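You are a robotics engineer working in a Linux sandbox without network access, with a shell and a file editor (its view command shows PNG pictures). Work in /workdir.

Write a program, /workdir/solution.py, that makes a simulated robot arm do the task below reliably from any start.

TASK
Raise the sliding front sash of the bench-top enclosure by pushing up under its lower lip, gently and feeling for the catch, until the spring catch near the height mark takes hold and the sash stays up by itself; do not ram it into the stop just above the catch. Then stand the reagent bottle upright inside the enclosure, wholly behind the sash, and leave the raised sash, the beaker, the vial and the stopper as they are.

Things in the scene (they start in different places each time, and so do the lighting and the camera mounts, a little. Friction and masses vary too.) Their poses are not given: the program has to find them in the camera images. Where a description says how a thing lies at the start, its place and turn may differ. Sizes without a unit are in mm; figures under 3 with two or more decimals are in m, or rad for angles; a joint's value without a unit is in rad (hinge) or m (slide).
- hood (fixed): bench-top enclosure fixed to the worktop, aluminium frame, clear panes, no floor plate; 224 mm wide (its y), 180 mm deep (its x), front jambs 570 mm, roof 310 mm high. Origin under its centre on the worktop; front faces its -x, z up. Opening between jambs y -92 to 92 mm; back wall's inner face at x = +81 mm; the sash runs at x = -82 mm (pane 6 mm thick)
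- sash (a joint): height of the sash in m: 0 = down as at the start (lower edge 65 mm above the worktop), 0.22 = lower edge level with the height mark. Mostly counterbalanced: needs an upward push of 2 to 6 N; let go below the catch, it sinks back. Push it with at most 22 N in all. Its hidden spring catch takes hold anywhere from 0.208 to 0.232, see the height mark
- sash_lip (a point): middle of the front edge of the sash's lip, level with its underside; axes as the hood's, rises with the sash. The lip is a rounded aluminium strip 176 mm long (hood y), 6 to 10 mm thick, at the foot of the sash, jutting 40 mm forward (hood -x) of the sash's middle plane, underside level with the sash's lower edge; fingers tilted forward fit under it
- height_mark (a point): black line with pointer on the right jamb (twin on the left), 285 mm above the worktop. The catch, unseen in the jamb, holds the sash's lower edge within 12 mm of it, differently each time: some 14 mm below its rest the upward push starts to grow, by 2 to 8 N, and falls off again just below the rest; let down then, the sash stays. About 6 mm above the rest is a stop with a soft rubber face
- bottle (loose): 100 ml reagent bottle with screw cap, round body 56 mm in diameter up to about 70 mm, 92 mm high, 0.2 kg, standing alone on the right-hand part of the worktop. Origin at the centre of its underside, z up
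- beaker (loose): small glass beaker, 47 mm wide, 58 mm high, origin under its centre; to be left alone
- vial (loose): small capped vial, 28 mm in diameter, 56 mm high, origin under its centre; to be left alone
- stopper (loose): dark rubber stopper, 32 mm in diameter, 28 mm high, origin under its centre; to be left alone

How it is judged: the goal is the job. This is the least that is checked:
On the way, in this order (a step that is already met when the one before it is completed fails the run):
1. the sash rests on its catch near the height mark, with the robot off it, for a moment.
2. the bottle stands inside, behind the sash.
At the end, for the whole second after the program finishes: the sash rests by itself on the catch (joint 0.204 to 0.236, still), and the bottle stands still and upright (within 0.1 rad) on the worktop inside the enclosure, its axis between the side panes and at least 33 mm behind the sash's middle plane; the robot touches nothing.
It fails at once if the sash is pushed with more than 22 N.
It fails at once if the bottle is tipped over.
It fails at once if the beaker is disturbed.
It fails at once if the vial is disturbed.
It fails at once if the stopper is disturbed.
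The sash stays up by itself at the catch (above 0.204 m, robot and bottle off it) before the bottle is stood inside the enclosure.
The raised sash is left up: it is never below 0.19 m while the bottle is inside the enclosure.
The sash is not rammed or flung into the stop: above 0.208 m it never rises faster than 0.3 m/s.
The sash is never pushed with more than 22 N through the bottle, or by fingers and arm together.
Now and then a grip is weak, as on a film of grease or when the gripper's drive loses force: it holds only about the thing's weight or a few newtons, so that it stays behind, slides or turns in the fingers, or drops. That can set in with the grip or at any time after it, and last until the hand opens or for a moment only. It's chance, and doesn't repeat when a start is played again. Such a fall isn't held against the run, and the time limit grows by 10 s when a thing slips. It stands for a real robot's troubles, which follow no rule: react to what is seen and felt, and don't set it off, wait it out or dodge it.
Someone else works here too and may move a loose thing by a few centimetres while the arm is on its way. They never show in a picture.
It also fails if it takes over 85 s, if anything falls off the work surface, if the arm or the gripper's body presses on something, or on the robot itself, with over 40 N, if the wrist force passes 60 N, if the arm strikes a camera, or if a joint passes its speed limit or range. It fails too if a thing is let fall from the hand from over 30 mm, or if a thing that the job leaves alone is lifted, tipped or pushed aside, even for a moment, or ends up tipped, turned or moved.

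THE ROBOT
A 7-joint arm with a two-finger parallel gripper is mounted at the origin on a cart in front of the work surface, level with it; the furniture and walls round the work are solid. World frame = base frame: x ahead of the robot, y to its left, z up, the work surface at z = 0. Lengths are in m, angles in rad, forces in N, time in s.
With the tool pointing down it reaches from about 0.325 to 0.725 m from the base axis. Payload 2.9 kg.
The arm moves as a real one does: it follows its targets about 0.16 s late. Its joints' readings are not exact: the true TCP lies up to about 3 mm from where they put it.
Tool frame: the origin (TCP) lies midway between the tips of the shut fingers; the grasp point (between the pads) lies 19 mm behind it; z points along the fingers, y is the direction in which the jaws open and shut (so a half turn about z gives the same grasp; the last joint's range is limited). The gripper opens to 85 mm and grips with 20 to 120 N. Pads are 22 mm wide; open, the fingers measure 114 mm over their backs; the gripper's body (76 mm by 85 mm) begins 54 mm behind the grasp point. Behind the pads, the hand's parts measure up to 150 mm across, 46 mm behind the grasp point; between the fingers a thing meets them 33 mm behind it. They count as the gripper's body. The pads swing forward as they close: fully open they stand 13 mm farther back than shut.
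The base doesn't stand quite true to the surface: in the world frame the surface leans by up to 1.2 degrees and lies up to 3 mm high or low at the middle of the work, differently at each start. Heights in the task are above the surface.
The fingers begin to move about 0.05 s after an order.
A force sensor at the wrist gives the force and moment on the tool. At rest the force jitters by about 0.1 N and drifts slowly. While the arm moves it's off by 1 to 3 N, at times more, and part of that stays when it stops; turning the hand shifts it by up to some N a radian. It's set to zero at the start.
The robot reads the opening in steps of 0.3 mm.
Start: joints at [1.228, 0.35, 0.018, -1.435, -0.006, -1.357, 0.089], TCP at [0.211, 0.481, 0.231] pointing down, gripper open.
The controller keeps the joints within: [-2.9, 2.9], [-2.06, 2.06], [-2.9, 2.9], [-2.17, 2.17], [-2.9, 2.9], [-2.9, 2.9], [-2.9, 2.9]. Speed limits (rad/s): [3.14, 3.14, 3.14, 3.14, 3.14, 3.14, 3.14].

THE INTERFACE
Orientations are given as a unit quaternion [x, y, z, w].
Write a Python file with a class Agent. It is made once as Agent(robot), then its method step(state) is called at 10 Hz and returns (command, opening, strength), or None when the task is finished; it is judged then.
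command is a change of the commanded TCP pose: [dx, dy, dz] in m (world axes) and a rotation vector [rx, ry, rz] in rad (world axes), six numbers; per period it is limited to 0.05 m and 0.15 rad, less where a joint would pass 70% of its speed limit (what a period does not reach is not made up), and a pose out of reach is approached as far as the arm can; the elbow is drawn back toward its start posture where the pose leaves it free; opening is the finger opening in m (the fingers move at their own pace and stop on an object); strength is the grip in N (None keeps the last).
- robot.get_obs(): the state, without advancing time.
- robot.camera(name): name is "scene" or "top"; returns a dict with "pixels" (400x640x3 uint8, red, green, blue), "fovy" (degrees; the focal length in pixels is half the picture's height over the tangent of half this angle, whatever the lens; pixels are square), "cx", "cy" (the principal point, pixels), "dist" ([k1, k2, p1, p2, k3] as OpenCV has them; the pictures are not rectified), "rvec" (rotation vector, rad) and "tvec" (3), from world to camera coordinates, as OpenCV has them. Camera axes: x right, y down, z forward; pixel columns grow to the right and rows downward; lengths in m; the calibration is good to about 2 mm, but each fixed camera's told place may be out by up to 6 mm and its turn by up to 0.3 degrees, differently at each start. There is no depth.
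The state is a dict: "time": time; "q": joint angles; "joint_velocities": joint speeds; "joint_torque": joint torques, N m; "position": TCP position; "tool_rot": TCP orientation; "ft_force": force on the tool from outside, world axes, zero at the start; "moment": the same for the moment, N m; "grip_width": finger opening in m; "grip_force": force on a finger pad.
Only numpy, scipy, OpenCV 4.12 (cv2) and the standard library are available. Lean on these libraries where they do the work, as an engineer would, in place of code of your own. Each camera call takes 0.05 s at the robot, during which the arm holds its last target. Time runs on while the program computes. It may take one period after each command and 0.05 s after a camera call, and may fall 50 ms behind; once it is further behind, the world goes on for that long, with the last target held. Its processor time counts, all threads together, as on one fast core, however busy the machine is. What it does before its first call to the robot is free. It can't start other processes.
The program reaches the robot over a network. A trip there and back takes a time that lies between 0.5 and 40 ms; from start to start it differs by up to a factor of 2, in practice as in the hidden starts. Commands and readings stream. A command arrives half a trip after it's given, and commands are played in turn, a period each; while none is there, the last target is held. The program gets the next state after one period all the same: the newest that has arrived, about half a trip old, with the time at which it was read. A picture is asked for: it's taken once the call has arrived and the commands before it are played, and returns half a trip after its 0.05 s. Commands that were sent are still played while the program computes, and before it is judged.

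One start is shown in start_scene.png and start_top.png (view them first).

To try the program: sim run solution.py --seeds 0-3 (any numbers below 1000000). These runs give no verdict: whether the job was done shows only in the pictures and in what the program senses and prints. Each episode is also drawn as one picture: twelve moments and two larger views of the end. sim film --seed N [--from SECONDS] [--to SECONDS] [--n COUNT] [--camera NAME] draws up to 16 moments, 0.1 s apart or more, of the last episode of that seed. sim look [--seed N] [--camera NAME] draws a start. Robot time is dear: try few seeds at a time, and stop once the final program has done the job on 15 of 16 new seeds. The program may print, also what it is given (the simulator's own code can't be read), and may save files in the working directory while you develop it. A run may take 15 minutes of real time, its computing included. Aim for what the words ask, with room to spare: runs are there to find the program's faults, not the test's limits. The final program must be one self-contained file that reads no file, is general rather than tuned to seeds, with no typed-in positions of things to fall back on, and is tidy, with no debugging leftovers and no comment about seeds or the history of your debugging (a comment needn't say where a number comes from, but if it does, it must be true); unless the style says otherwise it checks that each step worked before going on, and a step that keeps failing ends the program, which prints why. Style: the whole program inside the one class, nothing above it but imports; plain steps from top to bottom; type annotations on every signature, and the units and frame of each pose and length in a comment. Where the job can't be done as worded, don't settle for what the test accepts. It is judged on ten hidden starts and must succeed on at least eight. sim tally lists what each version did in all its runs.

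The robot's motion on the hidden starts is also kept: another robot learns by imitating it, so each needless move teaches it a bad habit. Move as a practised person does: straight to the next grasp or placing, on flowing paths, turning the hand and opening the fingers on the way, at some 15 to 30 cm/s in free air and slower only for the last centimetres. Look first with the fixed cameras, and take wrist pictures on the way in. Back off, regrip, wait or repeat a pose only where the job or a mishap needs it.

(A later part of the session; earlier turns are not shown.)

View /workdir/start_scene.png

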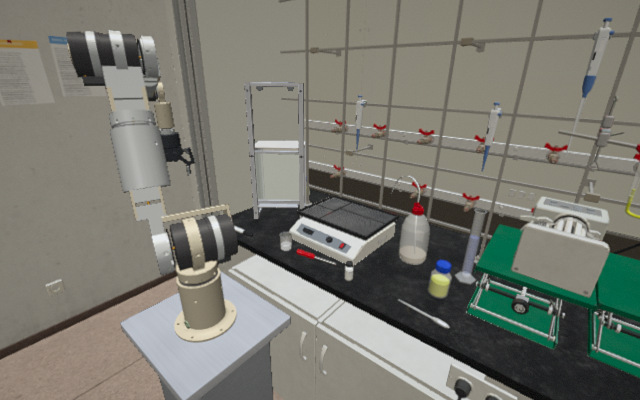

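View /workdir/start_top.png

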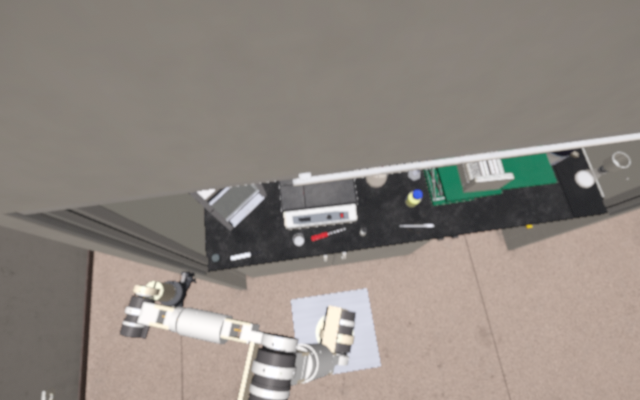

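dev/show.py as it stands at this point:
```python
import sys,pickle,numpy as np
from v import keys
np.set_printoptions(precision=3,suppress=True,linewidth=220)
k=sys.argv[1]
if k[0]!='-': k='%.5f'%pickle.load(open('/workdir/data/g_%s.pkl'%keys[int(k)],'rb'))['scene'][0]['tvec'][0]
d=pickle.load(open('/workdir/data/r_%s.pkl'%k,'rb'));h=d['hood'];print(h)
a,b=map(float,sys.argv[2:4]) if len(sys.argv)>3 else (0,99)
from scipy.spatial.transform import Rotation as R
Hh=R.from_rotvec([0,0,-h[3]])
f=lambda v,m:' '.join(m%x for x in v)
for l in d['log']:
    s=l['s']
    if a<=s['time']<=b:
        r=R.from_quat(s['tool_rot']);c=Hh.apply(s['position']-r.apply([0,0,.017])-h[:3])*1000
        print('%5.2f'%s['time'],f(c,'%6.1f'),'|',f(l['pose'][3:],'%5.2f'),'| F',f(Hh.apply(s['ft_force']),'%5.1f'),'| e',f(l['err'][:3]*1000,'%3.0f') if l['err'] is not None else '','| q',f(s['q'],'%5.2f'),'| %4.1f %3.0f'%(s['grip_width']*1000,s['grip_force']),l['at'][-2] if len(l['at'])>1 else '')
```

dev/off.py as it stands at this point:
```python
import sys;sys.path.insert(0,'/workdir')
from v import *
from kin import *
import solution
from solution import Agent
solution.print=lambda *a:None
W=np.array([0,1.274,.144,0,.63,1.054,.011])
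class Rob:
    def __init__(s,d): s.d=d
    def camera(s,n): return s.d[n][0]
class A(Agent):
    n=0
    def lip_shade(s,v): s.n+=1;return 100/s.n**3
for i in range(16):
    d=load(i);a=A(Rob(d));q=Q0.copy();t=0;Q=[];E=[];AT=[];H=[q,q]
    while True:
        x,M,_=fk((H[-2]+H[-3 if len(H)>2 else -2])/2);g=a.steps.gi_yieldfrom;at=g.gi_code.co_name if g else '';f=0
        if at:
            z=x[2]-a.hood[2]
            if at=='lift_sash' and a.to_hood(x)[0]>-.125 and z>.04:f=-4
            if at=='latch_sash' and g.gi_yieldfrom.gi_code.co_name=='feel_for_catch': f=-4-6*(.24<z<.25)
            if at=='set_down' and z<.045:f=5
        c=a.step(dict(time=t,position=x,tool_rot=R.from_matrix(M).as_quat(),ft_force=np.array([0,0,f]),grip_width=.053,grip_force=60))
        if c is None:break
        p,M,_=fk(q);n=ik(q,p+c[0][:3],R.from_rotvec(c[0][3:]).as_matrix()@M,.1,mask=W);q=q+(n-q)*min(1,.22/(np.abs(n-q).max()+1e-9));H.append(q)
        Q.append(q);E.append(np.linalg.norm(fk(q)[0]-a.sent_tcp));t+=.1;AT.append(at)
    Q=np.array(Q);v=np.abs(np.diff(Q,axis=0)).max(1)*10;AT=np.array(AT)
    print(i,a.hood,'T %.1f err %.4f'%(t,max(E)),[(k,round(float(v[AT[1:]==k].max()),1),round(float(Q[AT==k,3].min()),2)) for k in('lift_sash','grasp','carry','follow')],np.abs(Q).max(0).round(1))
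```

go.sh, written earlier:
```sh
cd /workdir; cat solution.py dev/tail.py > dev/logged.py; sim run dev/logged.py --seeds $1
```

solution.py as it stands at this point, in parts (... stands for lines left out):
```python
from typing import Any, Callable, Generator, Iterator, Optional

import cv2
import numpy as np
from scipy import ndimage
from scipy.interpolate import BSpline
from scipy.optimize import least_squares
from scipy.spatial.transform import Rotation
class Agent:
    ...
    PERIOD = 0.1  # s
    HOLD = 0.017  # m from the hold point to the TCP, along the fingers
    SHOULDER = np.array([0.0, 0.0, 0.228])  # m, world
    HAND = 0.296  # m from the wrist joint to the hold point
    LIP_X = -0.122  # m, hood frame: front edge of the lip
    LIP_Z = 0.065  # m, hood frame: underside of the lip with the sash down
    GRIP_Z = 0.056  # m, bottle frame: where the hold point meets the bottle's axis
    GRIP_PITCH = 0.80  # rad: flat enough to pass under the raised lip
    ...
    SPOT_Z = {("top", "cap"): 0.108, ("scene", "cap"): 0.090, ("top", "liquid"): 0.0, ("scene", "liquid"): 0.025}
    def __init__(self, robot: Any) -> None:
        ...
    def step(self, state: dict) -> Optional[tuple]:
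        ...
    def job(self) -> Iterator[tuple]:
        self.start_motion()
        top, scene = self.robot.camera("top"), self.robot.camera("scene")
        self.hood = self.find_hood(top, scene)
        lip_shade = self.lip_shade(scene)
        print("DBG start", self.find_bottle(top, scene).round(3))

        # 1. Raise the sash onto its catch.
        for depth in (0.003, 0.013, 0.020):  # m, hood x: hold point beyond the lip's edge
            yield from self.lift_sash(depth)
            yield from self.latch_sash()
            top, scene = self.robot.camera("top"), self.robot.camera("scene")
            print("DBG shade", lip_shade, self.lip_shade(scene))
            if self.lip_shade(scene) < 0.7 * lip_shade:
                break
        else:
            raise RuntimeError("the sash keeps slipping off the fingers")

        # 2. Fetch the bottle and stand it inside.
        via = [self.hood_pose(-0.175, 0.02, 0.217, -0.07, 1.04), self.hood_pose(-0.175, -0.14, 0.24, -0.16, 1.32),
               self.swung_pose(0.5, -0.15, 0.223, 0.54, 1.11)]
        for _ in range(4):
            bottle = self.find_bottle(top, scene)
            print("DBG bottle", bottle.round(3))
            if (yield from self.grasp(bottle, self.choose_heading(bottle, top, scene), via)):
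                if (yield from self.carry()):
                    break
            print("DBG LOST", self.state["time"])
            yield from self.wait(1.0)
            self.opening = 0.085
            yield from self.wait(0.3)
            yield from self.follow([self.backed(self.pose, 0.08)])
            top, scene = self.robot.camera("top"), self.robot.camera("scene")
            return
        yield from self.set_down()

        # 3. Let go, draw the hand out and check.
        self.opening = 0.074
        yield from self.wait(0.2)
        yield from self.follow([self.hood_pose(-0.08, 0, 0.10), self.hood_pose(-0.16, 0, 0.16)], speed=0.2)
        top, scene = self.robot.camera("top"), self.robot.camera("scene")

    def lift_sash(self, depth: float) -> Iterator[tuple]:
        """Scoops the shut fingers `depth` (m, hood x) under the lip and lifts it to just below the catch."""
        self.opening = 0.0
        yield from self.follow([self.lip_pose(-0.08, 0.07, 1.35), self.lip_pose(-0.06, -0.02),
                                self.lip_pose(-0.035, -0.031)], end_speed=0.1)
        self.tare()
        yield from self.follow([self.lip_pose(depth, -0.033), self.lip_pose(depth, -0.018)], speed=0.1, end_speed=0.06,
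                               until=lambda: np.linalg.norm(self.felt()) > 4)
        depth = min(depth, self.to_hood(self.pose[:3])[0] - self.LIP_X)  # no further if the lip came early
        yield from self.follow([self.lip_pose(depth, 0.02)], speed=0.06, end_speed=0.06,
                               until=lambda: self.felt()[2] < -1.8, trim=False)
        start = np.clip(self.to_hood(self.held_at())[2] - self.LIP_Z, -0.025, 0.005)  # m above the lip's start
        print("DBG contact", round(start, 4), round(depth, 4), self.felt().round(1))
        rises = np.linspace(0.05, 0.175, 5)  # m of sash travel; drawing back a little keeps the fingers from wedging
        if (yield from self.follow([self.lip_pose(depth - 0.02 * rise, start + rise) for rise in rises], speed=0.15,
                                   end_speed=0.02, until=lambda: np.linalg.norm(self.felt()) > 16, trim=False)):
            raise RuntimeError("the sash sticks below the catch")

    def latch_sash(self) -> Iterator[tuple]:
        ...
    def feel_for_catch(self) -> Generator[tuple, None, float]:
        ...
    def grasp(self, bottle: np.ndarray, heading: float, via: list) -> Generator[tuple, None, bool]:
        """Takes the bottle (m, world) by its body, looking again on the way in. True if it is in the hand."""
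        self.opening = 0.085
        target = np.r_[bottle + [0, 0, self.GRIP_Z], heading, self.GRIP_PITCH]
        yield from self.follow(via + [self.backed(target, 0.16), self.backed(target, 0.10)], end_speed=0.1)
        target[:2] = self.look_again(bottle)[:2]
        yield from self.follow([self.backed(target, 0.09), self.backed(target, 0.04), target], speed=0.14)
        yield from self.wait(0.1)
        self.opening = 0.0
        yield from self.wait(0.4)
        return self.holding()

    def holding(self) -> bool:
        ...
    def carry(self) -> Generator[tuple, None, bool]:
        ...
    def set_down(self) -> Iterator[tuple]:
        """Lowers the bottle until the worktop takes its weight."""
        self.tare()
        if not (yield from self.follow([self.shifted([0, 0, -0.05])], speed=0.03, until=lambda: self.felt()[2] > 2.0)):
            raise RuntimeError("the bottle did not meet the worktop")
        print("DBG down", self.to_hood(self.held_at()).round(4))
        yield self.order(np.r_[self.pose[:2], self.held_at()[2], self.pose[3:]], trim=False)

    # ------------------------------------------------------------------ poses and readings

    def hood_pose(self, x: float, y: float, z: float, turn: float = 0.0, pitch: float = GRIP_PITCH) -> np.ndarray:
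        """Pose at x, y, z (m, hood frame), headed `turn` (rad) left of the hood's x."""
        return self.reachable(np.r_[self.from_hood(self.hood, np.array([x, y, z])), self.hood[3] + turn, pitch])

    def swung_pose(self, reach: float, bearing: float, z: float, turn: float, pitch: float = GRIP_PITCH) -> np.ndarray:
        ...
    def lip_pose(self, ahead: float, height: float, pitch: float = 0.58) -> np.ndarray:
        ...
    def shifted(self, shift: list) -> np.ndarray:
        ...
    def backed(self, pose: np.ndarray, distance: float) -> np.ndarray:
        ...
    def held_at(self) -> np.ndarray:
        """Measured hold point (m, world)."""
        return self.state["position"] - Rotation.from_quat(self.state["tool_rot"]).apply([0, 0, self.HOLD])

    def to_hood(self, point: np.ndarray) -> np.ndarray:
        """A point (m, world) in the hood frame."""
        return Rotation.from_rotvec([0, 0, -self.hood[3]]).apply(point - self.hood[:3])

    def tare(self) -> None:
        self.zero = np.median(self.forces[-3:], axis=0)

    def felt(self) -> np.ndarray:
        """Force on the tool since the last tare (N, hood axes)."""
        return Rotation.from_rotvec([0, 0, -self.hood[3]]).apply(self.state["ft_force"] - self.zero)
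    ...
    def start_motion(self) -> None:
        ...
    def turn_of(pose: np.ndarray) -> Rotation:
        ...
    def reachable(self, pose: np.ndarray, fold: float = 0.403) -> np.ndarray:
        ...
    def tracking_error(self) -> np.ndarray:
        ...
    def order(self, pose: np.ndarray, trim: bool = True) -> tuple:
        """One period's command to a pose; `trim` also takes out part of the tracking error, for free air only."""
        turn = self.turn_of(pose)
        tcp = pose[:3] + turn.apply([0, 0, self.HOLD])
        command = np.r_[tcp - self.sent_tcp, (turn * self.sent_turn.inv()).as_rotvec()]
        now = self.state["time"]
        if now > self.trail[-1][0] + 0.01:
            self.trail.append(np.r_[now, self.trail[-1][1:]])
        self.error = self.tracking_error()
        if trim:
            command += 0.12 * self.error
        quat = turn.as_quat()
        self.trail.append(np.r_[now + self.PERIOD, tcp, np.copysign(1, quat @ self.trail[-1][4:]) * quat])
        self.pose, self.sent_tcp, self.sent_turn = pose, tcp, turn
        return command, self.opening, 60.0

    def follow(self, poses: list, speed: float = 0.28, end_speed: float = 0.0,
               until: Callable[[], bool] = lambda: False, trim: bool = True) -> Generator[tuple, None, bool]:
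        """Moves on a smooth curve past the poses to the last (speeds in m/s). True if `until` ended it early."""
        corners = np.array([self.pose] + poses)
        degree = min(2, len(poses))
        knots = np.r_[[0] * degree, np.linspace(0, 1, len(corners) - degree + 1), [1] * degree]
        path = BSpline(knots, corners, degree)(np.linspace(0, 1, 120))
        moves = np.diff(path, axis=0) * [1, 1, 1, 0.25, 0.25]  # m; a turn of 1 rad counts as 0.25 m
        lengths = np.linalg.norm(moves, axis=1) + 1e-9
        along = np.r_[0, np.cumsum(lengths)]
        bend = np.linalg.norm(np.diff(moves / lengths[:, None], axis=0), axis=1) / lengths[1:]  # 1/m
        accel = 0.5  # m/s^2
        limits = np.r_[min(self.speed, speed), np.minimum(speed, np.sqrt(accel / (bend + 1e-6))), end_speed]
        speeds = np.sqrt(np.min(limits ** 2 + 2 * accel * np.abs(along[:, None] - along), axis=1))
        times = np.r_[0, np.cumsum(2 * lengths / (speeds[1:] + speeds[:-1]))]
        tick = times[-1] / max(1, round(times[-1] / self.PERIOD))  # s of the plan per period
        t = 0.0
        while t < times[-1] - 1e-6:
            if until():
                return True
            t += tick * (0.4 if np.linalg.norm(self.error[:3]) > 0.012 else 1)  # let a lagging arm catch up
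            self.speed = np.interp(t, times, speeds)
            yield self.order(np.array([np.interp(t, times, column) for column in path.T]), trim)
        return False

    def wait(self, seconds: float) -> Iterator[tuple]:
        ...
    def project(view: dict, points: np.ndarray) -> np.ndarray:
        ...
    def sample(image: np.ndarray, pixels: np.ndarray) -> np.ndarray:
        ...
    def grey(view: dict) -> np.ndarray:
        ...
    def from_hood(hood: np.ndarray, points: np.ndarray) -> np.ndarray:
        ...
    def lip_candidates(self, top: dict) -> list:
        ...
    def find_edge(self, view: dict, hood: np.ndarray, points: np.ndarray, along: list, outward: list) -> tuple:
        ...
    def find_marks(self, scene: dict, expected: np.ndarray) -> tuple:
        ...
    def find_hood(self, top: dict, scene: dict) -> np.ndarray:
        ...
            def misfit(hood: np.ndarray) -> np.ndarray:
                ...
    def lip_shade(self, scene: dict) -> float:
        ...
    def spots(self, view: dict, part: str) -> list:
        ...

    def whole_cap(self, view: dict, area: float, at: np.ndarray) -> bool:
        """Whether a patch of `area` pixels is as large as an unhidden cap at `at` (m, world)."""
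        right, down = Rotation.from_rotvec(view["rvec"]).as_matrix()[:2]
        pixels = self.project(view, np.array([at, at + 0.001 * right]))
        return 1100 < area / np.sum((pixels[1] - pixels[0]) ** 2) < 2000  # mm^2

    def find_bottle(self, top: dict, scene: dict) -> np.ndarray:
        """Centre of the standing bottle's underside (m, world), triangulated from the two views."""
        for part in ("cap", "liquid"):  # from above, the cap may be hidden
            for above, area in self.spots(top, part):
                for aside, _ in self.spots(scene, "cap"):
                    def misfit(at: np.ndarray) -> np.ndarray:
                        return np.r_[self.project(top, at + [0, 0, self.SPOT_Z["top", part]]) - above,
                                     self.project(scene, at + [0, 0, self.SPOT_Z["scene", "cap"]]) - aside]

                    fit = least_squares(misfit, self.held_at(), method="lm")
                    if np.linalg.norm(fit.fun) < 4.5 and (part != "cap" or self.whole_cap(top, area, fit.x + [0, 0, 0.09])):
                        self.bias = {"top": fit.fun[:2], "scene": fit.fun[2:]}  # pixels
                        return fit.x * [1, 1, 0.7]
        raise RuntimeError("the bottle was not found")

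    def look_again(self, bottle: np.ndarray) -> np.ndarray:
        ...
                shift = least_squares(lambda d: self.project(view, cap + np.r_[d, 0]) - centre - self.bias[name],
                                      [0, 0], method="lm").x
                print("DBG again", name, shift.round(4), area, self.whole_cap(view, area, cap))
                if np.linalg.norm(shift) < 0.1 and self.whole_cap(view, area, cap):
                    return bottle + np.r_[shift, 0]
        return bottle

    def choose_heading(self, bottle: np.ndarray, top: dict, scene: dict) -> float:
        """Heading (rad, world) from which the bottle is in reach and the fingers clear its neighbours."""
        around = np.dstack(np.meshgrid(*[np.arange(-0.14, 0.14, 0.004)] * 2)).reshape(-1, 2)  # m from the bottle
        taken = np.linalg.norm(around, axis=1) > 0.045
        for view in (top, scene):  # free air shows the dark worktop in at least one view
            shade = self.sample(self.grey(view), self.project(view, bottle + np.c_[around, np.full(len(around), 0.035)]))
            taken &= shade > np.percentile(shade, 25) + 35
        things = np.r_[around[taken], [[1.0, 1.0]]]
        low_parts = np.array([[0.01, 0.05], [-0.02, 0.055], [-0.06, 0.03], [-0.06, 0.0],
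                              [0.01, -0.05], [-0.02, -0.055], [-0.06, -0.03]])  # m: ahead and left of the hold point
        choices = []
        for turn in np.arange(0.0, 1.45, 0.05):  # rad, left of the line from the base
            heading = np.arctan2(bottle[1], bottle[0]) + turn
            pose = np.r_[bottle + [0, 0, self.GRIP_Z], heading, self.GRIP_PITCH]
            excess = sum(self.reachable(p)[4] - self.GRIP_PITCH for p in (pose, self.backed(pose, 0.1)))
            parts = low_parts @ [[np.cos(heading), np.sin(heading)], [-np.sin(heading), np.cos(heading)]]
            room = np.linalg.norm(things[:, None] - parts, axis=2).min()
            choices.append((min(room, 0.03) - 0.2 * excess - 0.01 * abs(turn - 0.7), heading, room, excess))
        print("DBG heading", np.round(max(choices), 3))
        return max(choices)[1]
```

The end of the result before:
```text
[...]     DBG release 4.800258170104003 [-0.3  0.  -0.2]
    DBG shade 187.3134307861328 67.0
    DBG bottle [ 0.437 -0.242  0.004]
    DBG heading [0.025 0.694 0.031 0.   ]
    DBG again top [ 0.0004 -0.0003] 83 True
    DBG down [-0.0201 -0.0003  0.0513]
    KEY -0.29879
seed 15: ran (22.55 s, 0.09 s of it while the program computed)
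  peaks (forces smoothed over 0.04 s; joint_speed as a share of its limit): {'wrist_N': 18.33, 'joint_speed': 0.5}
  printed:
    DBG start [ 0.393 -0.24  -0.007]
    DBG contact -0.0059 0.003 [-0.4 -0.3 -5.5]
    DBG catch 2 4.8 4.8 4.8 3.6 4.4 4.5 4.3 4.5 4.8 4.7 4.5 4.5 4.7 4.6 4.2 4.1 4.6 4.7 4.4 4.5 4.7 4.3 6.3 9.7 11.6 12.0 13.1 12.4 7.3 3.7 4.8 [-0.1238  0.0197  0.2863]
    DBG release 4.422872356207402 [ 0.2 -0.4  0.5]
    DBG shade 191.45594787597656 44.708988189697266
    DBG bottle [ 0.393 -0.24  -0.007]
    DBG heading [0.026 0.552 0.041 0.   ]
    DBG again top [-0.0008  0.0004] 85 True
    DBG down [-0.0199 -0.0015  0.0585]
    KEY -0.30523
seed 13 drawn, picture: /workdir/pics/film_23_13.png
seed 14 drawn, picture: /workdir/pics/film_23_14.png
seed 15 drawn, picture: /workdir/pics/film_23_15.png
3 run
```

```bash
cd /workdir/dev; cat > peaks.py <<'E'
import sys,pickle,glob,os,numpy as np,itertools
np.set_printoptions(precision=1,suppress=True)
for f in sorted(glob.glob('/workdir/data/r_*.pkl'),key=os.path.getmtime)[-int(sys.argv[1]):]:
    L=pickle.load(open(f,'rb'))['log'];o=[]
    for k,g in itertools.groupby(L,lambda l:[a.split(':')[0] for a in l['at'] if a.split(':')[0] not in('follow','wait','fetch_bottle')][-1:] ):
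        g=list(g);F=np.array([l['s']['ft_force'] for l in g]);n=np.linalg.norm(F,axis=1);i=n.argmax()
        if k:o.append('%s %.1fN@%.1f e%.0f'%(k[0][:6],n[i],g[i]['s']['time'],max(np.linalg.norm(l['err'][:3]) for l in g)*1e3))
    print(f[16:-4],' | '.join(o))
E
python3 peaks.py 4; python3 show.py 11 5.5 8.5 | cut -c1-75;python3 show.py 14 18.2 20.4 | cut -c1-75,122-150; python3 show.py 13 8 13.6 | cut -c1-75,122-150
```

View /workdir/pics/film_20_11.png

```text
-0.28606 lift_s 7.0N@4.3 e4 | feel_f 13.5N@6.8 e5 | latch_ 5.7N@7.3 e1 | grasp 2.9N@12.9 e6 | carry 11.1N@13.0 e8 | set_do 15.6N@19.0 e5 | job 23.9N@19.1 e8
-0.30851 lift_s 7.0N@4.1 e8 | feel_f 12.4N@7.2 e5 | latch_ 4.7N@7.7 e6 | grasp 2.8N@12.3 e7 | carry 9.6N@13.7 e11 | set_do 3.1N@18.9 e9 | job 10.0N@19.9 e6
-0.29879 lift_s 8.2N@4.1 e8 | feel_f 13.6N@7.8 e7 | latch_ 7.5N@8.3 e1 | grasp 8.0N@13.8 e8 | carry 6.6N@13.9 e5 | set_do 17.3N@20.1 e13 | job 20.2N@20.2 e6
-0.30523 lift_s 7.3N@4.1 e6 | feel_f 13.4N@7.4 e4 | latch_ 6.1N@7.9 e5 | grasp 7.4N@13.6 e5 | carry 9.1N@13.7 e4 | set_do 12.9N@19.6 e7 | job 19.5N@19.6 e6
[ 0.521  0.337 -0.006  0.366]
 5.58 -124.9   20.3  248.8 |  0.16  0.71 | F  -1.6  -0.1  -4.2 | e   2   0 
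 5.67 -124.9   20.3  251.1 |  0.16  0.71 | F  -0.9   0.2  -4.6 | e   2   0 
 5.78 -125.1   20.2  253.1 |  0.16  0.71 | F  -1.1   0.1  -4.0 | e   1   0 
 5.88 -125.3   20.1  255.1 |  0.16  0.71 | F  -0.7  -0.1  -4.1 | e   1   0 
 5.97 -125.4   20.1  257.1 |  0.16  0.71 | F  -0.9   0.3  -4.0 | e   1   0 
 6.08 -125.5   20.1  259.1 |  0.16  0.71 | F  -0.8   0.5  -4.2 | e   1   0 
 6.17 -125.5   20.0  261.0 |  0.16  0.71 | F  -0.9   0.6  -4.3 | e   1   1 
 6.28 -125.6   20.0  262.9 |  0.16  0.71 | F  -0.9   0.1  -4.8 | e   1   1 
 6.38 -126.3   19.5  264.0 |  0.16  0.71 | F  -1.8   0.1  -7.8 | e   2   1 
 6.47 -126.9   19.1  265.1 |  0.16  0.71 | F  -1.8  -0.0 -10.8 | e   2   2 
 6.58 -127.0   19.0  266.9 |  0.16  0.71 | F  -3.0  -0.5 -11.2 | e   2   2 
 6.67 -127.0   19.0  268.7 |  0.16  0.71 | F  -3.2  -0.6 -12.5 | e   2   2 
 6.78 -127.0   19.1  270.3 |  0.16  0.71 | F  -3.3  -0.7 -13.1 | e   2   2 
 6.88 -126.9   19.1  272.1 |  0.16  0.71 | F  -4.6  -0.9 -11.8 | e   2   2 
 6.97 -126.6   19.3  274.5 |  0.16  0.71 | F  -9.0  -2.3  -4.0 | e   1   2 
 7.08 -126.6   19.4  276.4 |  0.16  0.71 | F  -9.5  -1.9  -2.9 | e   1   1 
 7.17 -126.4   20.1  278.5 |  0.16  0.71 | F  -5.6  -1.7  -3.5 | e   0   0 
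 7.28 -126.5   20.0  279.8 |  0.16  0.71 | F  -3.9  -0.9  -4.0 | e   0  -0 
 7.38 -126.6   19.8  280.4 |  0.16  0.71 | F  -2.6  -0.8  -4.2 | e  -0  -0 
 7.47 -126.7   19.8  280.3 |  0.16  0.71 | F  -0.7   0.1  -1.7 | e  -1  -0 
 7.58 -128.9   19.7  276.8 |  0.16  0.71 | F  -0.5   0.5  -0.1 | e  -0  -0 
 7.67 -131.8   19.2  272.4 |  0.16  0.71 | F  -0.4   0.5   0.1 | e  -1   0 
 7.78 -133.4   18.9  270.2 |  0.16  0.71 | F  -0.4  -0.3   0.1 | e  -1   1 
 7.88 -134.2   18.8  269.1 |  0.16  0.72 | F  -0.3  -0.1  -0.1 | e  -0   1 
 8.07 -134.8   18.6  268.2 |  0.17  0.74 | F  -0.3  -0.4   0.1 | e  -0   1 
 8.18 -135.6   20.1  266.7 |  0.18  0.77 | F   0.3   0.0   0.2 | e   0  -0 
 8.28 -138.1   19.9  263.5 |  0.20  0.83 | F  -0.3  -0.9   0.4 | e   1   0 
 8.38 -142.3   19.7  258.2 |  0.22  0.90 | F  -1.0  -0.0   0.2 | e   1  -0 
 8.47 -148.7   18.2  250.3 |  0.24  0.97 | F   0.3   0.1  -0.3 | e   2  -0 
[0.611 0.34  0.005 0.662]
18.27  -82.1   11.8  104.1 |  0.73  0.80 | F  -0.9   0.4  -2.3 | e   2  -2 .42 | 54.4  61 carry:161
18.38  -69.8    8.7   97.0 |  0.70  0.80 | F  -0.6  -0.5  -2.2 | e   3  -2 .35 | 54.4  62 carry:161
18.48  -58.4    6.5   91.7 |  0.68  0.80 | F   0.4  -0.1  -2.2 | e   2  -3 .28 | 54.4  62 carry:161
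18.57  -47.8    4.7   88.7 |  0.67  0.80 | F  -0.0   0.8  -1.9 | e   3  -3 .21 | 54.4  62 carry:161
18.68  -37.9    4.2   86.8 |  0.66  0.80 | F  -0.0  -0.2  -1.3 | e   3  -3 .14 | 54.4  62 carry:161
18.77  -29.9    6.9   84.3 |  0.66  0.80 | F   0.4  -0.1  -1.5 | e   6  -4 .10 | 54.4  62 set_down:172
18.88  -24.9   11.0   81.2 |  0.66  0.80 | F   0.5   0.1  -1.8 | e   9  -7 .08 | 54.4  61 set_down:172
18.98  -23.1    6.7   79.1 |  0.66  0.80 | F  -0.2  -0.3  -1.7 | e   5  -5 .07 | 54.4  61 set_down:172
19.07  -22.1   -1.1   77.3 |  0.66  0.80 | F   0.1  -0.2  -2.2 | e  -1   1 .06 | 54.4  62 set_down:172
19.18  -21.4   -9.2   76.0 |  0.66  0.80 | F  -1.2  -0.6  -1.6 | e  -6   7 .05 | 54.4  62 set_down:172
19.27  -20.6  -11.9   74.0 |  0.66  0.80 | F   0.4  -1.2  -1.3 | e  -9   9 .04 | 54.4  61 set_down:172
19.38  -20.8   -6.8   69.7 |  0.66  0.80 | F  -0.2   0.2  -1.9 | e  -5   5 .03 | 54.4  62 set_down:172
19.48  -21.2   -4.5   66.1 |  0.66  0.80 | F   0.0  -0.1  -1.5 | e  -3   3 .02 | 54.4  61 set_down:172
19.57  -21.5   -3.3   63.5 |  0.66  0.80 | F  -0.0   0.0  -1.5 | e  -2   2 .01 | 54.4  62 set_down:172
19.68  -21.7   -1.7   60.7 |  0.66  0.80 | F   0.1   0.1  -1.4 | e  -1   1 .99 | 54.4  62 set_down:172
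19.77  -21.8   -1.0   57.5 |  0.66  0.80 | F   0.1  -0.0  -1.5 | e  -1   1 .98 | 54.4  62 set_down:172
19.88  -21.9   -0.5   54.5 |  0.66  0.80 | F   0.5  -0.1  -1.6 | e  -0   0 .97 | 54.4  62 set_down:172
19.98  -22.0   -0.3   51.4 |  0.66  0.80 | F  -0.0  -0.0  -1.2 | e  -0   0 .95 | 54.4  62 set_down:172
20.07  -20.1   -0.3   51.3 |  0.66  0.80 | F  -6.8   2.2  15.7 | e  -2  -1 .94 | 54.4  63 job:82
20.18  -19.0   -0.3   51.5 |  0.66  0.80 | F  -8.3   2.2  18.3 | e  -3  -2 .92 | 54.4  63 job:86
20.27  -20.6    0.0   49.2 |  0.66  0.80 | F  -0.6   0.4  -2.2 | e  -1  -1 .91 | 60.3   0 job:86
20.38  -22.0   -0.3   48.5 |  0.66  0.80 | F  -0.9  -0.1  -1.8 | e  -0   0 .89 | 73.4   1 job:87
[0.628 0.368 0.002 0.436]
 8.08 -127.0   19.3  270.4 |  0.23  0.58 | F   0.2  -0.1   0.5 | e  -1  -4 .60 |  0.0   0 latch_sash:113
 8.18 -128.5   18.0  267.8 |  0.23  0.58 | F   0.5   0.1   0.4 | e  -2  -3 .60 |  0.0   0 latch_sash:113
 8.28 -129.2   17.2  266.5 |  0.23  0.60 | F   0.5   0.1   0.5 | e  -2  -2 .61 |  0.0   0 grasp:145
 8.48 -129.8   17.8  264.6 |  0.24  0.61 | F   0.8  -0.3   0.8 | e  -1  -2 .61 |  5.9   0 grasp:145
 8.58 -131.1   19.5  261.5 |  0.25  0.66 | F   0.7   0.3   0.2 | e  -0  -4 .60 | 20.8   0 grasp:145
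 8.68 -134.2   17.9  257.9 |  0.27  0.72 | F   0.8  -0.0   1.0 | e   0  -2 .60 | 35.6   0 grasp:145
 8.78 -138.3   16.0  253.1 |  0.29  0.79 | F   0.6   0.3   0.8 | e   0   0 .58 | 50.8   0 grasp:145
 8.88 -142.9   15.0  247.5 |  0.31  0.89 | F   0.1  -0.0   0.8 | e  -1   0 .55 | 65.3   0 grasp:145
 8.98 -148.8   12.7  240.0 |  0.32  0.97 | F  -0.5   0.6   0.4 | e  -1  -0 .52 | 79.0   0 grasp:145
 9.08 -155.7    7.8  232.5 |  0.33  1.05 | F   0.3   0.2   0.9 | e  -2  -1 .46 | 84.9   0 grasp:145
 9.18 -162.2   -0.5  227.5 |  0.33  1.11 | F   0.3   0.5   0.5 | e  -2  -2 .39 | 84.9   0 grasp:145
 9.28 -167.6  -11.6  225.1 |  0.33  1.16 | F  -0.2  -0.0   0.5 | e  -1  -1 .31 | 84.9   0 grasp:145
 9.38 -171.9  -25.0  224.3 |  0.32  1.20 | F  -0.1   0.6   0.7 | e  -0  -1 .24 | 84.9   0 grasp:145
 9.48 -174.6  -41.2  225.1 |  0.31  1.23 | F   0.3   0.1   0.7 | e   0   1 .18 | 84.9   0 grasp:145
 9.58 -176.4  -61.0  227.8 |  0.30  1.25 | F   0.4   0.9   1.3 | e   1   1 .12 | 84.9   0 grasp:145
 9.68 -178.8  -84.7  231.3 |  0.30  1.26 | F   1.1   0.1   1.4 | e   2  -0 .07 | 84.9   0 grasp:145
 9.78 -183.5 -110.2  232.4 |  0.31  1.26 | F   1.3   0.3   1.7 | e   2  -1 .01 | 84.9   0 grasp:145
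 9.88 -190.7 -136.3  233.1 |  0.31  1.25 | F   0.8  -0.0   0.5 | e   2  -2 .05 | 84.9   0 grasp:145
 9.98 -197.2 -162.3  236.6 |  0.32  1.23 | F   1.5  -0.0   1.8 | e  -1   1 .11 | 84.9   0 grasp:145
10.08 -209.4 -187.4  236.4 |  0.34  1.21 | F   0.5  -0.4   1.3 | e  -0   1 .18 | 84.9   0 grasp:145
10.18 -222.3 -211.6  235.2 |  0.34  1.19 | F   1.7   0.0   0.2 | e  -0   1 .26 | 84.9   0 grasp:145
10.28 -236.3 -235.0  233.4 |  0.35  1.16 | F   0.1  -0.2   1.7 | e  -0   1 .34 | 84.9   0 grasp:145
10.38 -250.8 -257.7  231.1 |  0.35  1.14 | F   0.1  -0.7   0.9 | e  -0   1 .43 | 84.9   0 grasp:145
10.48 -265.8 -280.1  228.4 |  0.34  1.11 | F   0.7  -0.6   1.3 | e  -0   1 .53 | 84.9   0 grasp:145
10.58 -280.9 -302.3  225.3 |  0.34  1.09 | F   0.4  -0.5   1.4 | e  -0   0 .63 | 84.9   0 grasp:145
10.68 -296.0 -324.4  221.9 |  0.33  1.06 | F   0.6  -0.2   1.2 | e   0   0 .73 | 84.9   0 grasp:145
10.78 -311.3 -346.4  218.3 |  0.31  1.04 | F   0.7  -0.5  -0.5 | e   0  -0 .84 | 84.9   0 grasp:145
10.88 -326.6 -368.2  216.3 |  0.29  1.01 | F   0.4   0.1   1.0 | e   0  -0 .94 | 84.9   0 grasp:145
10.98 -341.6 -390.5  213.8 |  0.28  0.99 | F   0.2  -0.2   0.3 | e  -0  -0 .05 | 84.9   0 grasp:145
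11.08 -357.5 -413.4  209.7 |  0.25  0.96 | F   1.1   1.2   1.7 | e  -0   1 .15 | 84.9   0 grasp:145
11.18 -374.3 -434.5  204.0 |  0.23  0.94 | F   1.1  -0.9   0.0 | e   2   1 .24 | 84.9   0 grasp:145
11.28 -390.6 -453.6  197.2 |  0.21  0.91 | F   1.5   0.5   0.9 | e   4  -0 .33 | 84.9   0 grasp:145
11.38 -405.5 -474.2  192.0 |  0.18  0.88 | F   1.2  -1.0   0.6 | e   4  -1 .41 | 84.9   0 grasp:145
11.48 -419.6 -495.5  186.8 |  0.16  0.86 | F   0.6   0.0   0.5 | e   3  -2 .49 | 84.9   0 grasp:145
11.58 -432.9 -517.2  181.0 |  0.14  0.84 | F   0.9   0.3   0.7 | e   3  -2 .56 | 84.9   0 grasp:145
11.68 -445.1 -539.1  174.0 |  0.12  0.82 | F  -0.1  -1.0   0.5 | e   2  -2 .62 | 84.9   0 grasp:145
11.78 -457.0 -561.8  165.8 |  0.11  0.81 | F   0.8   0.4   1.0 | e   3  -0 .68 | 84.9   0 grasp:145
11.88 -466.2 -580.0  156.9 |  0.11  0.80 | F  -0.8  -1.3   0.3 | e   5   1 .72 | 84.9   0 grasp:145
11.98 -466.3 -592.8  147.8 |  0.10  0.80 | F   0.3  -1.0  -0.1 | e   3   1 .75 | 84.9   0 grasp:145
12.08 -463.7 -603.1  138.9 |  0.10  0.80 | F  -0.1  -0.8   0.4 | e   2   1 .77 | 84.9   0 grasp:147
12.23 -453.4 -611.3  128.8 |  0.10  0.80 | F   0.7   0.1   0.8 | e  -0  -1 .78 | 84.9   0 grasp:147
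12.33 -448.9 -615.8  124.6 |  0.10  0.80 | F   2.5   0.8   0.9 | e  -5  -4 .79 | 84.9   0 grasp:147
12.43 -453.5 -625.1  119.3 |  0.10  0.80 | F   0.5   0.5   0.8 | e  -6  -0 .80 | 84.9   0 grasp:147
12.53 -458.8 -634.3  112.7 |  0.10  0.80 | F  -0.6  -1.1   0.6 | e  -2   1 .80 | 84.9   0 grasp:147
12.63 -456.7 -639.5  104.1 |  0.10  0.80 | F  -0.8  -0.5   0.7 | e  -1   3 .80 | 84.9   0 grasp:147
12.73 -444.1 -640.6   94.7 |  0.10  0.80 | F   0.8   0.2   0.5 | e  -2  -1 .81 | 84.9   0 grasp:147
12.83 -432.7 -641.9   84.7 |  0.10  0.80 | F   1.2   0.0   0.5 | e  -2  -4 .81 | 84.9   0 grasp:147
12.93 -423.5 -644.3   74.6 |  0.10  0.80 | F   1.4   0.3   1.2 | e  -2  -4 .81 | 84.9   0 grasp:147
13.03 -417.9 -648.1   65.3 |  0.10  0.80 | F   0.2  -0.4   0.8 | e  -1  -3 .81 | 84.9   0 grasp:147
13.13 -413.0 -650.9   58.7 |  0.10  0.80 | F   0.8  -0.5   0.5 | e  -1  -1 .81 | 84.9   0 grasp:148
13.23 -410.2 -652.9   55.4 |  0.10  0.80 | F   0.6  -0.5   0.5 | e  -1  -0 .81 | 84.9   0 grasp:150
13.33 -409.4 -654.0   54.2 |  0.10  0.80 | F   0.5  -0.3   0.6 | e  -1   0 .81 | 79.3   0 grasp:150
13.43 -409.4 -655.0   53.8 |  0.10  0.80 | F   0.5  -0.3   0.5 | e  -2   1 .81 | 65.9   0 grasp:150
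13.53 -409.0 -655.3   54.1 |  0.10  0.80 | F   1.8   0.7   0.6 | e  -2   1 .80 | 52.9  64 grasp:150
```

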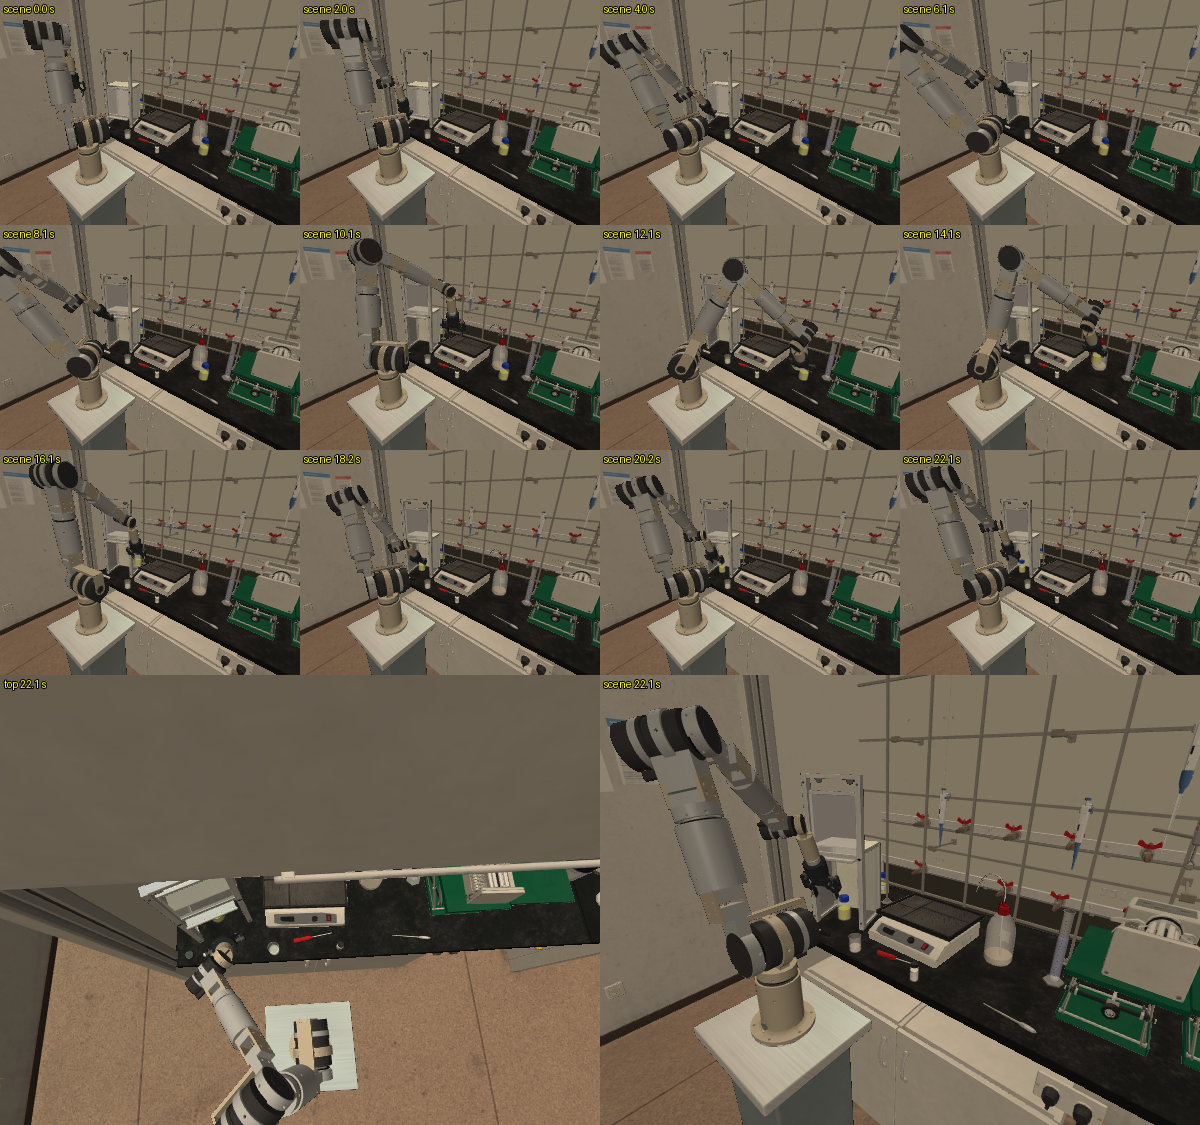

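```bash
cd /workdir; python3 - <<'E'
s=open('solution.py').read()
a=s.index("        # 2. Fetch the bottle"); b=s.index("    def lift_sash(")
s=s[:a]+'''        # 2. Fetch the bottle and stand it inside; after a slip, find it and take it again.
        via = [self.hood_pose(-0.175, 0.02, 0.217, -0.07, 1.04), self.hood_pose(-0.175, -0.14, 0.24, -0.16, 1.32),
               self.swung_pose(0.5, -0.15, 0.223, 0.54, 1.11)]
        bottle = self.find_bottle(top, scene)
        for _ in range(4):
            print("DBG bottle", bottle.round(3))
            if (yield from self.grasp(bottle, self.choose_heading(bottle, top, scene), via)):
                pick = self.pose
                if (yield from self.carry()):
                    yield from self.set_down()
                else:
                    print("DBG LOST", self.state["time"], self.state["grip_width"], self.felt().round(1))
                    yield from self.save_bottle(pick)
            yield from self.let_go()

            # 3. Check where the bottle stands, and that the sash is still up.
            top, scene = self.robot.camera("top"), self.robot.camera("scene")
            if self.lip_shade(scene) > 0.7 * lip_shade:
                raise RuntimeError("the sash has come down again")
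            bottle = self.find_bottle(top, scene)
            depth, side, _ = self.to_hood(bottle)
            print("DBG end", self.to_hood(bottle).round(3))
            if depth > -0.045 and abs(side) < 0.08:
                print("Done: the sash is on its catch and the bottle stands behind it.")
                return
            via = [np.r_[self.pose[:2], max(self.pose[2], bottle[2] + 0.17), self.pose[3:]]]
        raise RuntimeError("the bottle keeps slipping from the hand")

'''+s[b:]
a=s.index("        return self.holding()"); b=s.index("    # ------------------------------------------------------------------ poses and readings")
s=s[:a]+'''        print("DBG grip", self.state["grip_width"], self.state["grip_force"])
        return self.holding() and self.state["grip_force"] > 15

    def carry(self) -> Generator[tuple, None, bool]:
        """Carries the bottle over the bench and in under the lip. False if it slips or strikes something."""
        start = self.pose
        reach, bearing = np.hypot(*start[:2]), np.arctan2(start[1], start[0])
        if self.at_hood(start[:3]):
            route = [start + [0, 0, 0.03, 0, 0]]
            speeds = [0.12]
        else:
            across = [self.swung_pose(0.53, -0.1, 0.195, 0.15), self.hood_pose(-0.16, -0.14, 0.21, 0.3)]
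            route = [np.r_[start[:2], max(0.13, start[2] + 0.05), start[3:]],
                     self.swung_pose(min(reach, 0.55), bearing, max(0.195, start[2] + 0.06), start[3] - bearing),
                     *[pose for pose in across if np.arctan2(pose[1], pose[0]) > bearing + 0.1],
                     self.hood_pose(-0.134, 0.025, 0.143, 0.55)]
            speeds = [0.24] * len(route)
        route += [self.hood_pose(-0.056, 0, 0.09, 0.08), self.hood_pose(-0.022, 0, 0.09), self.hood_pose(-0.022, 0, 0.08)]
        self.zero = np.zeros(3)
        stopped = yield from self.follow(
            route, speed=speeds + [0.14, 0.08, 0.04], end_speed=0.04,
            until=lambda: not self.holding() or (np.linalg.norm(self.felt()) > 10
                                                 and np.linalg.norm(self.held_at() - start[:3]) > 0.015))
        return not stopped

    def set_down(self) -> Iterator[tuple]:
        """Lowers the hand until the worktop takes the bottle's weight, most slowly where that is expected."""
        self.tare()
        for height, speed in ((0.010, 0.035), (-0.02, 0.015)):  # m above the expected touch, m/s
            below = np.r_[self.pose[:2], min(self.pose[2], self.hood[2] + self.GRIP_Z + height), self.pose[3:]]
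            if (yield from self.follow([below], speed=speed, end_speed=0.015, trim=False,
                                       until=lambda: self.felt()[2] > 1.8 or self.state["grip_width"] < 0.03)):
                print("DBG down", self.to_hood(self.held_at()).round(4))
                yield self.order(self.shifted([0, 0, 0.25 * speed]), trim=False)  # take back what the lag would add
                return
        raise RuntimeError("the bottle did not meet the worktop")

    def save_bottle(self, pick: np.ndarray) -> Iterator[tuple]:
        """If the bottle still hangs in the fingers, stands it down: at the hood if there, else at the pick pose."""
        yield from self.wait(0.3)
        if self.state["grip_width"] > 0.03 and not self.at_hood(self.pose[:3]):
            above = [self.reachable(np.r_[pose[:2], 0.23, pose[3:]]) for pose in (self.pose, pick)]
            route = above if np.linalg.norm(self.pose[:2] - pick[:2]) > 0.04 else []
            yield from self.follow(route + [np.r_[pick[:2], min(self.pose[2], pick[2] + 0.06), pick[3:]]], speed=0.18,
                                   end_speed=0.03, until=lambda: self.state["grip_width"] < 0.03)
        if self.state["grip_width"] > 0.03:
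            yield from self.set_down()

    def let_go(self) -> Iterator[tuple]:
        """Opens the fingers and draws them back clear of the bottle."""
        self.opening = 0.074
        yield from self.wait(0.2 if self.holding() else 0.5)
        if self.at_hood(self.pose[:3]):
            depth, side, height = self.to_hood(self.pose[:3])
            route = [self.hood_pose(depth - 0.058, side, height + 0.044, self.pose[3] - self.hood[3], self.pose[4]),
                     self.hood_pose(min(-0.16, depth - 0.08), 0, max(0.16, height + 0.05))]
        else:
            route = [self.backed(self.pose, 0.06), self.reachable(self.backed(self.pose, 0.14))]
        yield from self.follow(route, speed=0.2)

'''+s[b:]
s=s.replace('''    def tare(self)''','''    def at_hood(self, point: np.ndarray) -> bool:
        """Whether a point (m, world) lies inside the hood or just before its opening."""
        depth, side, _ = self.to_hood(point)
        return -0.2 < depth < 0.08 and abs(side) < 0.08

    def holding(self) -> bool:
        """Whether the fingers stand as far apart as the bottle's body is wide."""
        return 0.047 < self.state["grip_width"] < 0.062

    def tare(self)''')
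s=s.replace("speed: float = 0.28, end_speed","speed: float | list = 0.28, end_speed")
s=s.replace('''        """Moves on a smooth curve past the poses to the last (speeds in m/s). True if `until` ended it early."""''','''        """Moves on a smooth curve past the poses to the last. True if `until` ended it early.

        `speed` (m/s) is the limit for the whole way, or one limit for each pose.
        """''')
s=s.replace('''        limits = np.r_[min(self.speed, speed), np.minimum(speed, np.sqrt(accel / (bend + 1e-6))), end_speed]
''','''        limits = np.broadcast_to(speed, len(poses))
        limits = BSpline(knots, np.r_[limits[0], limits], degree)(np.linspace(0, 1, 120))
        limits = np.minimum(limits, np.r_[self.speed, np.sqrt(accel / (bend + 1e-6)), end_speed])
''')
s=s.replace("0.12 * self.error","0.08 * self.error")
a=s.index("    def find_bottle("); b=s.index("    def choose_heading(")
s=s[:a]+'''    def stands(self, scene: dict, bottle: np.ndarray) -> bool:
        """Whether the liquid shows straight under the cap of a bottle standing at `bottle` (m, world)."""
        expected = self.project(scene, bottle + [0, 0, self.SPOT_Z["scene", "liquid"]])
        return any(np.linalg.norm(centre - expected) < 6.5 for centre, _ in self.spots(scene, "liquid"))

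    def slide_to(self, view: dict, point: np.ndarray, pixel: np.ndarray) -> np.ndarray:
        """The level shift (m, world) that brings a point (m, world) onto a pixel."""
        return np.r_[least_squares(lambda shift: self.project(view, point + np.r_[shift, 0]) - pixel,
                                   [0, 0], method="lm").x, 0]

    def find_bottle(self, top: dict, scene: dict) -> np.ndarray:
        """Centre of the standing bottle's underside (m, world), triangulated from the two views."""
        caps = [centre for centre, _ in self.spots(scene, "cap")]
        cap_up = [0, 0, self.SPOT_Z["scene", "cap"]]
        for aside in caps:  # the hood hides its own floor from above, but that floor's height is known
            bottle = self.hood[:3] + self.slide_to(scene, self.hood[:3] + cap_up, aside)
            if self.at_hood(bottle) and self.stands(scene, bottle):
                self.bias = {"top": np.zeros(2), "scene": np.zeros(2)}
                return bottle
        for part in ("cap", "liquid"):  # from above, the cap may be hidden
            for (above, area), aside in product(self.spots(top, part), caps):
                fit = least_squares(lambda at: np.r_[self.project(top, at + [0, 0, self.SPOT_Z["top", part]]) - above,
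                                                     self.project(scene, at + cap_up) - aside],
                                    self.hood[:3], method="lm")
                if (np.linalg.norm(fit.fun) < 4.5 and fit.x[2] > -0.03 and self.stands(scene, fit.x)
                        and (part == "liquid" or self.whole_cap(top, area, fit.x + cap_up))):
                    self.bias = {"top": fit.fun[:2], "scene": fit.fun[2:]}  # pixels by which each camera is out
                    return fit.x - [0, 0, 0.3 * fit.x[2] * (fit.x[2] < 0.025)]  # the worktop lies near z = 0
        raise RuntimeError("no standing bottle is to be seen")

    def look_again(self, bottle: np.ndarray) -> np.ndarray:
        """The bottle's place (m, world) now, from the first camera that has a clear view of its cap."""
        for name in ("top", "scene"):
            view = self.robot.camera(name)
            cap = bottle + [0, 0, self.SPOT_Z[name, "cap"]]
            for centre, area in self.spots(view, "cap"):
                shift = self.slide_to(view, cap, centre + self.bias[name])
                print("DBG again", name, shift.round(4), area, self.whole_cap(view, area, cap))
                if np.linalg.norm(shift) < 0.1 and self.whole_cap(view, area, cap):
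                    return bottle + shift
        return bottle

'''+s[b:]
s=s.replace('''        around = np.dstack''','''        if self.at_hood(bottle):
            return self.hood[3]
        around = np.dstack''')
s=s.replace("target = np.r_[bottle + [0, 0, self.GRIP_Z], heading, self.GRIP_PITCH]\n        yield","target = self.reachable(np.r_[bottle + [0, 0, self.GRIP_Z], heading, self.GRIP_PITCH], fold=0.385)\n        yield")
s=s.replace("[self.backed(target, 0.16), self.backed(target, 0.10)]","[self.reachable(self.backed(target, d), fold=0.385) for d in (0.16, 0.1)]")
s=s.replace("from typing import","from itertools import product\nfrom typing import")
s=s.replace("right, down = Rotation.from_rotvec(view[\"rvec\"]).as_matrix()[:2]","right = Rotation.from_rotvec(view[\"rvec\"]).as_matrix()[0]")
s=s.replace('''        print("DBG start", self.find_bottle(top, scene).round(3))\n''','')
open('solution.py','w').write(s)
E
cd dev; python3 off.py 2>&1 | tail -4;  sh go.sh 0-7 | grep -v -e drawn -e printed -e shade -e release
```

```text
                                                                ~~~~~~~~~~~~~~~~^^
    return umr_maximum(a, axis, None, out, keepdims, initial, where)
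ValueError: zero-size array to reduction operation maximum which has no identity
seed 0: ran (22.79 s, 0.12 s of it while the program computed)
  peaks (forces smoothed over 0.04 s; joint_speed as a share of its limit): {'wrist_N': 14.53, 'joint_speed': 0.43}
    DBG contact -0.0159 0.003 [ 0.4 -0.3 -3.3]
    DBG catch 2 4.2 4.2 4.2 3.9 4.3 3.8 4.4 4.2 4.1 4.1 3.7 4.3 4.0 4.1 4.3 4.1 3.9 4.1 4.0 4.0 3.9 4.2 3.8 6.1 8.9 12.1 13.1 13.5 12.0 12.2 4.1 2.4 4.1 [-0.1242  0.0199  0.2792]
    DBG bottle [ 0.446 -0.274  0.002]
    DBG heading [0.028 0.299 0.054 0.   ]
    DBG again top [ 0.0002 -0.0002  0.    ] 81 True
    DBG grip 0.052866 62.57921268595965
    DBG down [-0.0206 -0.0022  0.0591]
    DBG end [-0.01  -0.001  0.   ]
    Done: the sash is on its catch and the bottle stands behind it.
    KEY -0.29427
seed 1: ran (24.14 s, 0.07 s of it while the program computed)
  peaks (forces smoothed over 0.04 s; joint_speed as a share of its limit): {'wrist_N': 14.38, 'joint_speed': 0.39}
    DBG contact -0.0148 0.003 [-0.9 -0.4 -3.7]
    DBG catch 2 5.3 5.3 5.3 4.6 4.4 4.5 4.4 5.0 4.9 4.8 4.8 5.0 4.9 5.0 4.7 4.7 4.9 5.1 5.1 5.1 4.9 4.4 4.9 4.7 4.9 4.8 5.2 5.1 4.8 5.8 8.3 10.7 12.1 13.3 13.5 11.9 4.5 3.1 4.7 [-0.1252  0.0166  0.2895]
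    DBG bottle [ 0.516 -0.305  0.001]
    DBG heading [0.03  0.167 0.034 0.   ]
    DBG again top [ 0.0001 -0.0001  0.    ] 79 True
    DBG grip 0.053757 61.06426540296525
    DBG down [-0.0214 -0.0056  0.0529]
    Stopped: the sash has come down again
    KEY -0.30147
seed 2: ran (22.03 s, 0.07 s of it while the program computed)
  peaks (forces smoothed over 0.04 s; joint_speed as a share of its limit): {'wrist_N': 12.3, 'joint_speed': 0.4}; upsets: ['bottle was moved 19 mm at 10.9 s']
    DBG contact -0.0154 0.003 [ 0.7 -0.4 -2.5]
    DBG catch 2 4.1 4.1 4.1 4.5 4.2 4.2 3.9 4.0 4.0 3.8 4.0 3.7 3.8 4.0 3.7 3.9 4.2 6.6 9.3 11.7 12.5 13.2 11.8 5.3 3.6 4.1 [-0.1235  0.0206  0.2677]
    DBG bottle [ 0.468 -0.269 -0.002]
    DBG heading [0.026 0.228 0.028 0.004]
    DBG again top [ 0.0163 -0.0091  0.    ] 85 True
    DBG grip 0.053163 61.95179104688577
    DBG down [-0.0209 -0.0022  0.059 ]
    DBG end [-0.015  0.005  0.   ]
    Done: the sash is on its catch and the bottle stands behind it.
    KEY -0.30594
seed 3: ran (22.32 s, 0.06 s of it while the program computed)
  peaks (forces smoothed over 0.04 s; joint_speed as a share of its limit): {'wrist_N': 14.47, 'joint_speed': 0.5}; upsets: ['bottle was moved 25 mm at 10.9 s']
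    DBG contact -0.0073 0.003 [-1.5  0.2 -3.1]
    DBG catch 2 5.7 5.7 5.7 5.5 5.1 5.5 5.6 5.1 5.3 5.1 5.0 4.9 5.0 4.7 5.0 4.9 5.1 5.2 5.1 4.9 4.9 5.0 6.5 8.3 10.3 12.8 13.4 13.6 10.3 11.5 4.5 5.9 [-0.1293  0.0198  0.2816]
    DBG bottle [ 0.515 -0.351  0.002]
    DBG heading [0.03  0.102 0.043 0.   ]
    DBG again top [-0.0122  0.0222  0.    ] 83 True
    DBG grip 0.052866 63.19997185928514
    DBG down [-0.0231 -0.005   0.0631]
    DBG end [-0.019 -0.001  0.   ]
    Done: the sash is on its catch and the bottle stands behind it.
    KEY -0.29824
seed 4: ran (23.77 s, 0.12 s of it while the program computed)
  peaks (forces smoothed over 0.04 s; joint_speed as a share of its limit): {'wrist_N': 13.42, 'joint_speed': 0.38}
    DBG contact -0.0073 0.003 [-0.6 -0.3 -4.6]
    DBG catch 2 5.3 5.3 5.3 4.7 4.3 4.6 4.8 4.7 4.4 4.5 4.7 4.6 5.0 4.7 4.5 4.6 4.6 4.5 4.9 5.0 4.6 4.7 5.0 4.8 4.5 5.4 8.3 11.8 12.2 13.2 13.7 12.9 6.5 3.4 4.8 [-0.1219  0.0204  0.2903]
    DBG bottle [ 0.455 -0.303  0.006]
    DBG heading [0.03  0.162 0.085 0.   ]
    DBG again top [ 0.0006 -0.0006  0.    ] 89 True
    DBG grip 0.05346 60.94453787067323
    DBG down [-0.0204 -0.0029  0.0546]
    DBG end [-0.024 -0.003  0.   ]
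    Done: the sash is on its catch and the bottle stands behind it.
    KEY -0.30362
seed 5: ran (22.42 s, 0.05 s of it while the program computed)
  peaks (forces smoothed over 0.04 s; joint_speed as a share of its limit): {'wrist_N': 13.19, 'joint_speed': 0.41}
    DBG contact -0.0063 0.003 [-1.2 -0.2 -5.4]
    DBG catch 2 4.7 4.7 4.7 4.0 4.3 4.8 5.2 4.8 4.9 4.7 4.2 4.4 4.6 4.5 4.9 4.7 4.8 4.6 5.0 8.4 11.3 12.0 12.4 12.4 11.8 4.2 3.9 4.6 [-0.1233  0.0208  0.2792]
    DBG bottle [ 0.422 -0.278  0.001]
    DBG heading [0.028 0.318 0.037 0.   ]
    DBG again top [0.0003 0.0001 0.    ] 86 True
    DBG grip 0.052866 62.41673711047042
    DBG down [-0.021  -0.0028  0.0631]
    DBG end [-0.014  0.002  0.   ]
    Done: the sash is on its catch and the bottle stands behind it.
    KEY -0.29039
seed 6: stopped at 18.06 s: the force at the wrist passed 60 N (18.06 s, 0.09 s of it while the program computed)
  peaks (forces smoothed over 0.04 s; joint_speed as a share of its limit): {'wrist_N': 67.78, 'joint_speed': 0.49}
    DBG contact -0.0158 0.003 [-2.  -0.2 -3.8]
    DBG catch 2 4.8 4.8 4.8 4.7 5.0 4.8 4.9 4.9 4.9 4.6 4.3 4.7 4.6 4.6 4.8 5.1 4.5 4.7 4.8 5.0 5.0 5.0 5.3 4.6 4.9 4.8 4.6 4.6 5.1 6.5 6.9 6.3 3.8 1.2 [-0.1269  0.0174  0.2835]
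    DBG bottle [ 0.459 -0.384  0.01 ]
    DBG heading [0.03  0.004 0.086 0.   ]
    DBG again top [ 0.0013 -0.0015  0.    ] 86 True
    DBG grip 0.052866 61.111995888641104
    DBG LOST 17.95 0.052866 [-8.3  2.3 16.9]
seed 7: ran (22.15 s, 0.09 s of it while the program computed)
  peaks (forces smoothed over 0.04 s; joint_speed as a share of its limit): {'wrist_N': 12.92, 'joint_speed': 0.39}
    DBG contact -0.0066 0.003 [-1.  -1.3 -3.9]
    DBG catch 2 3.2 3.2 3.2 3.2 3.4 3.6 3.5 3.6 4.0 3.6 3.3 3.4 3.4 4.8 7.4 10.4 11.5 12.2 12.1 5.6 2.1 3.7 [-0.1237  0.02    0.2674]
    DBG bottle [ 0.517 -0.329 -0.001]
    DBG heading [0.03  0.133 0.049 0.   ]
    DBG again top [-0.0001  0.0001  0.    ] 91 True
    DBG grip 0.052866 64.23237595467072
    DBG down [-0.0205 -0.0018  0.0589]
    DBG end [-0.016 -0.002  0.   ]
    Done: the sash is on its catch and the bottle stands behind it.
    KEY -0.30388
8 run
```

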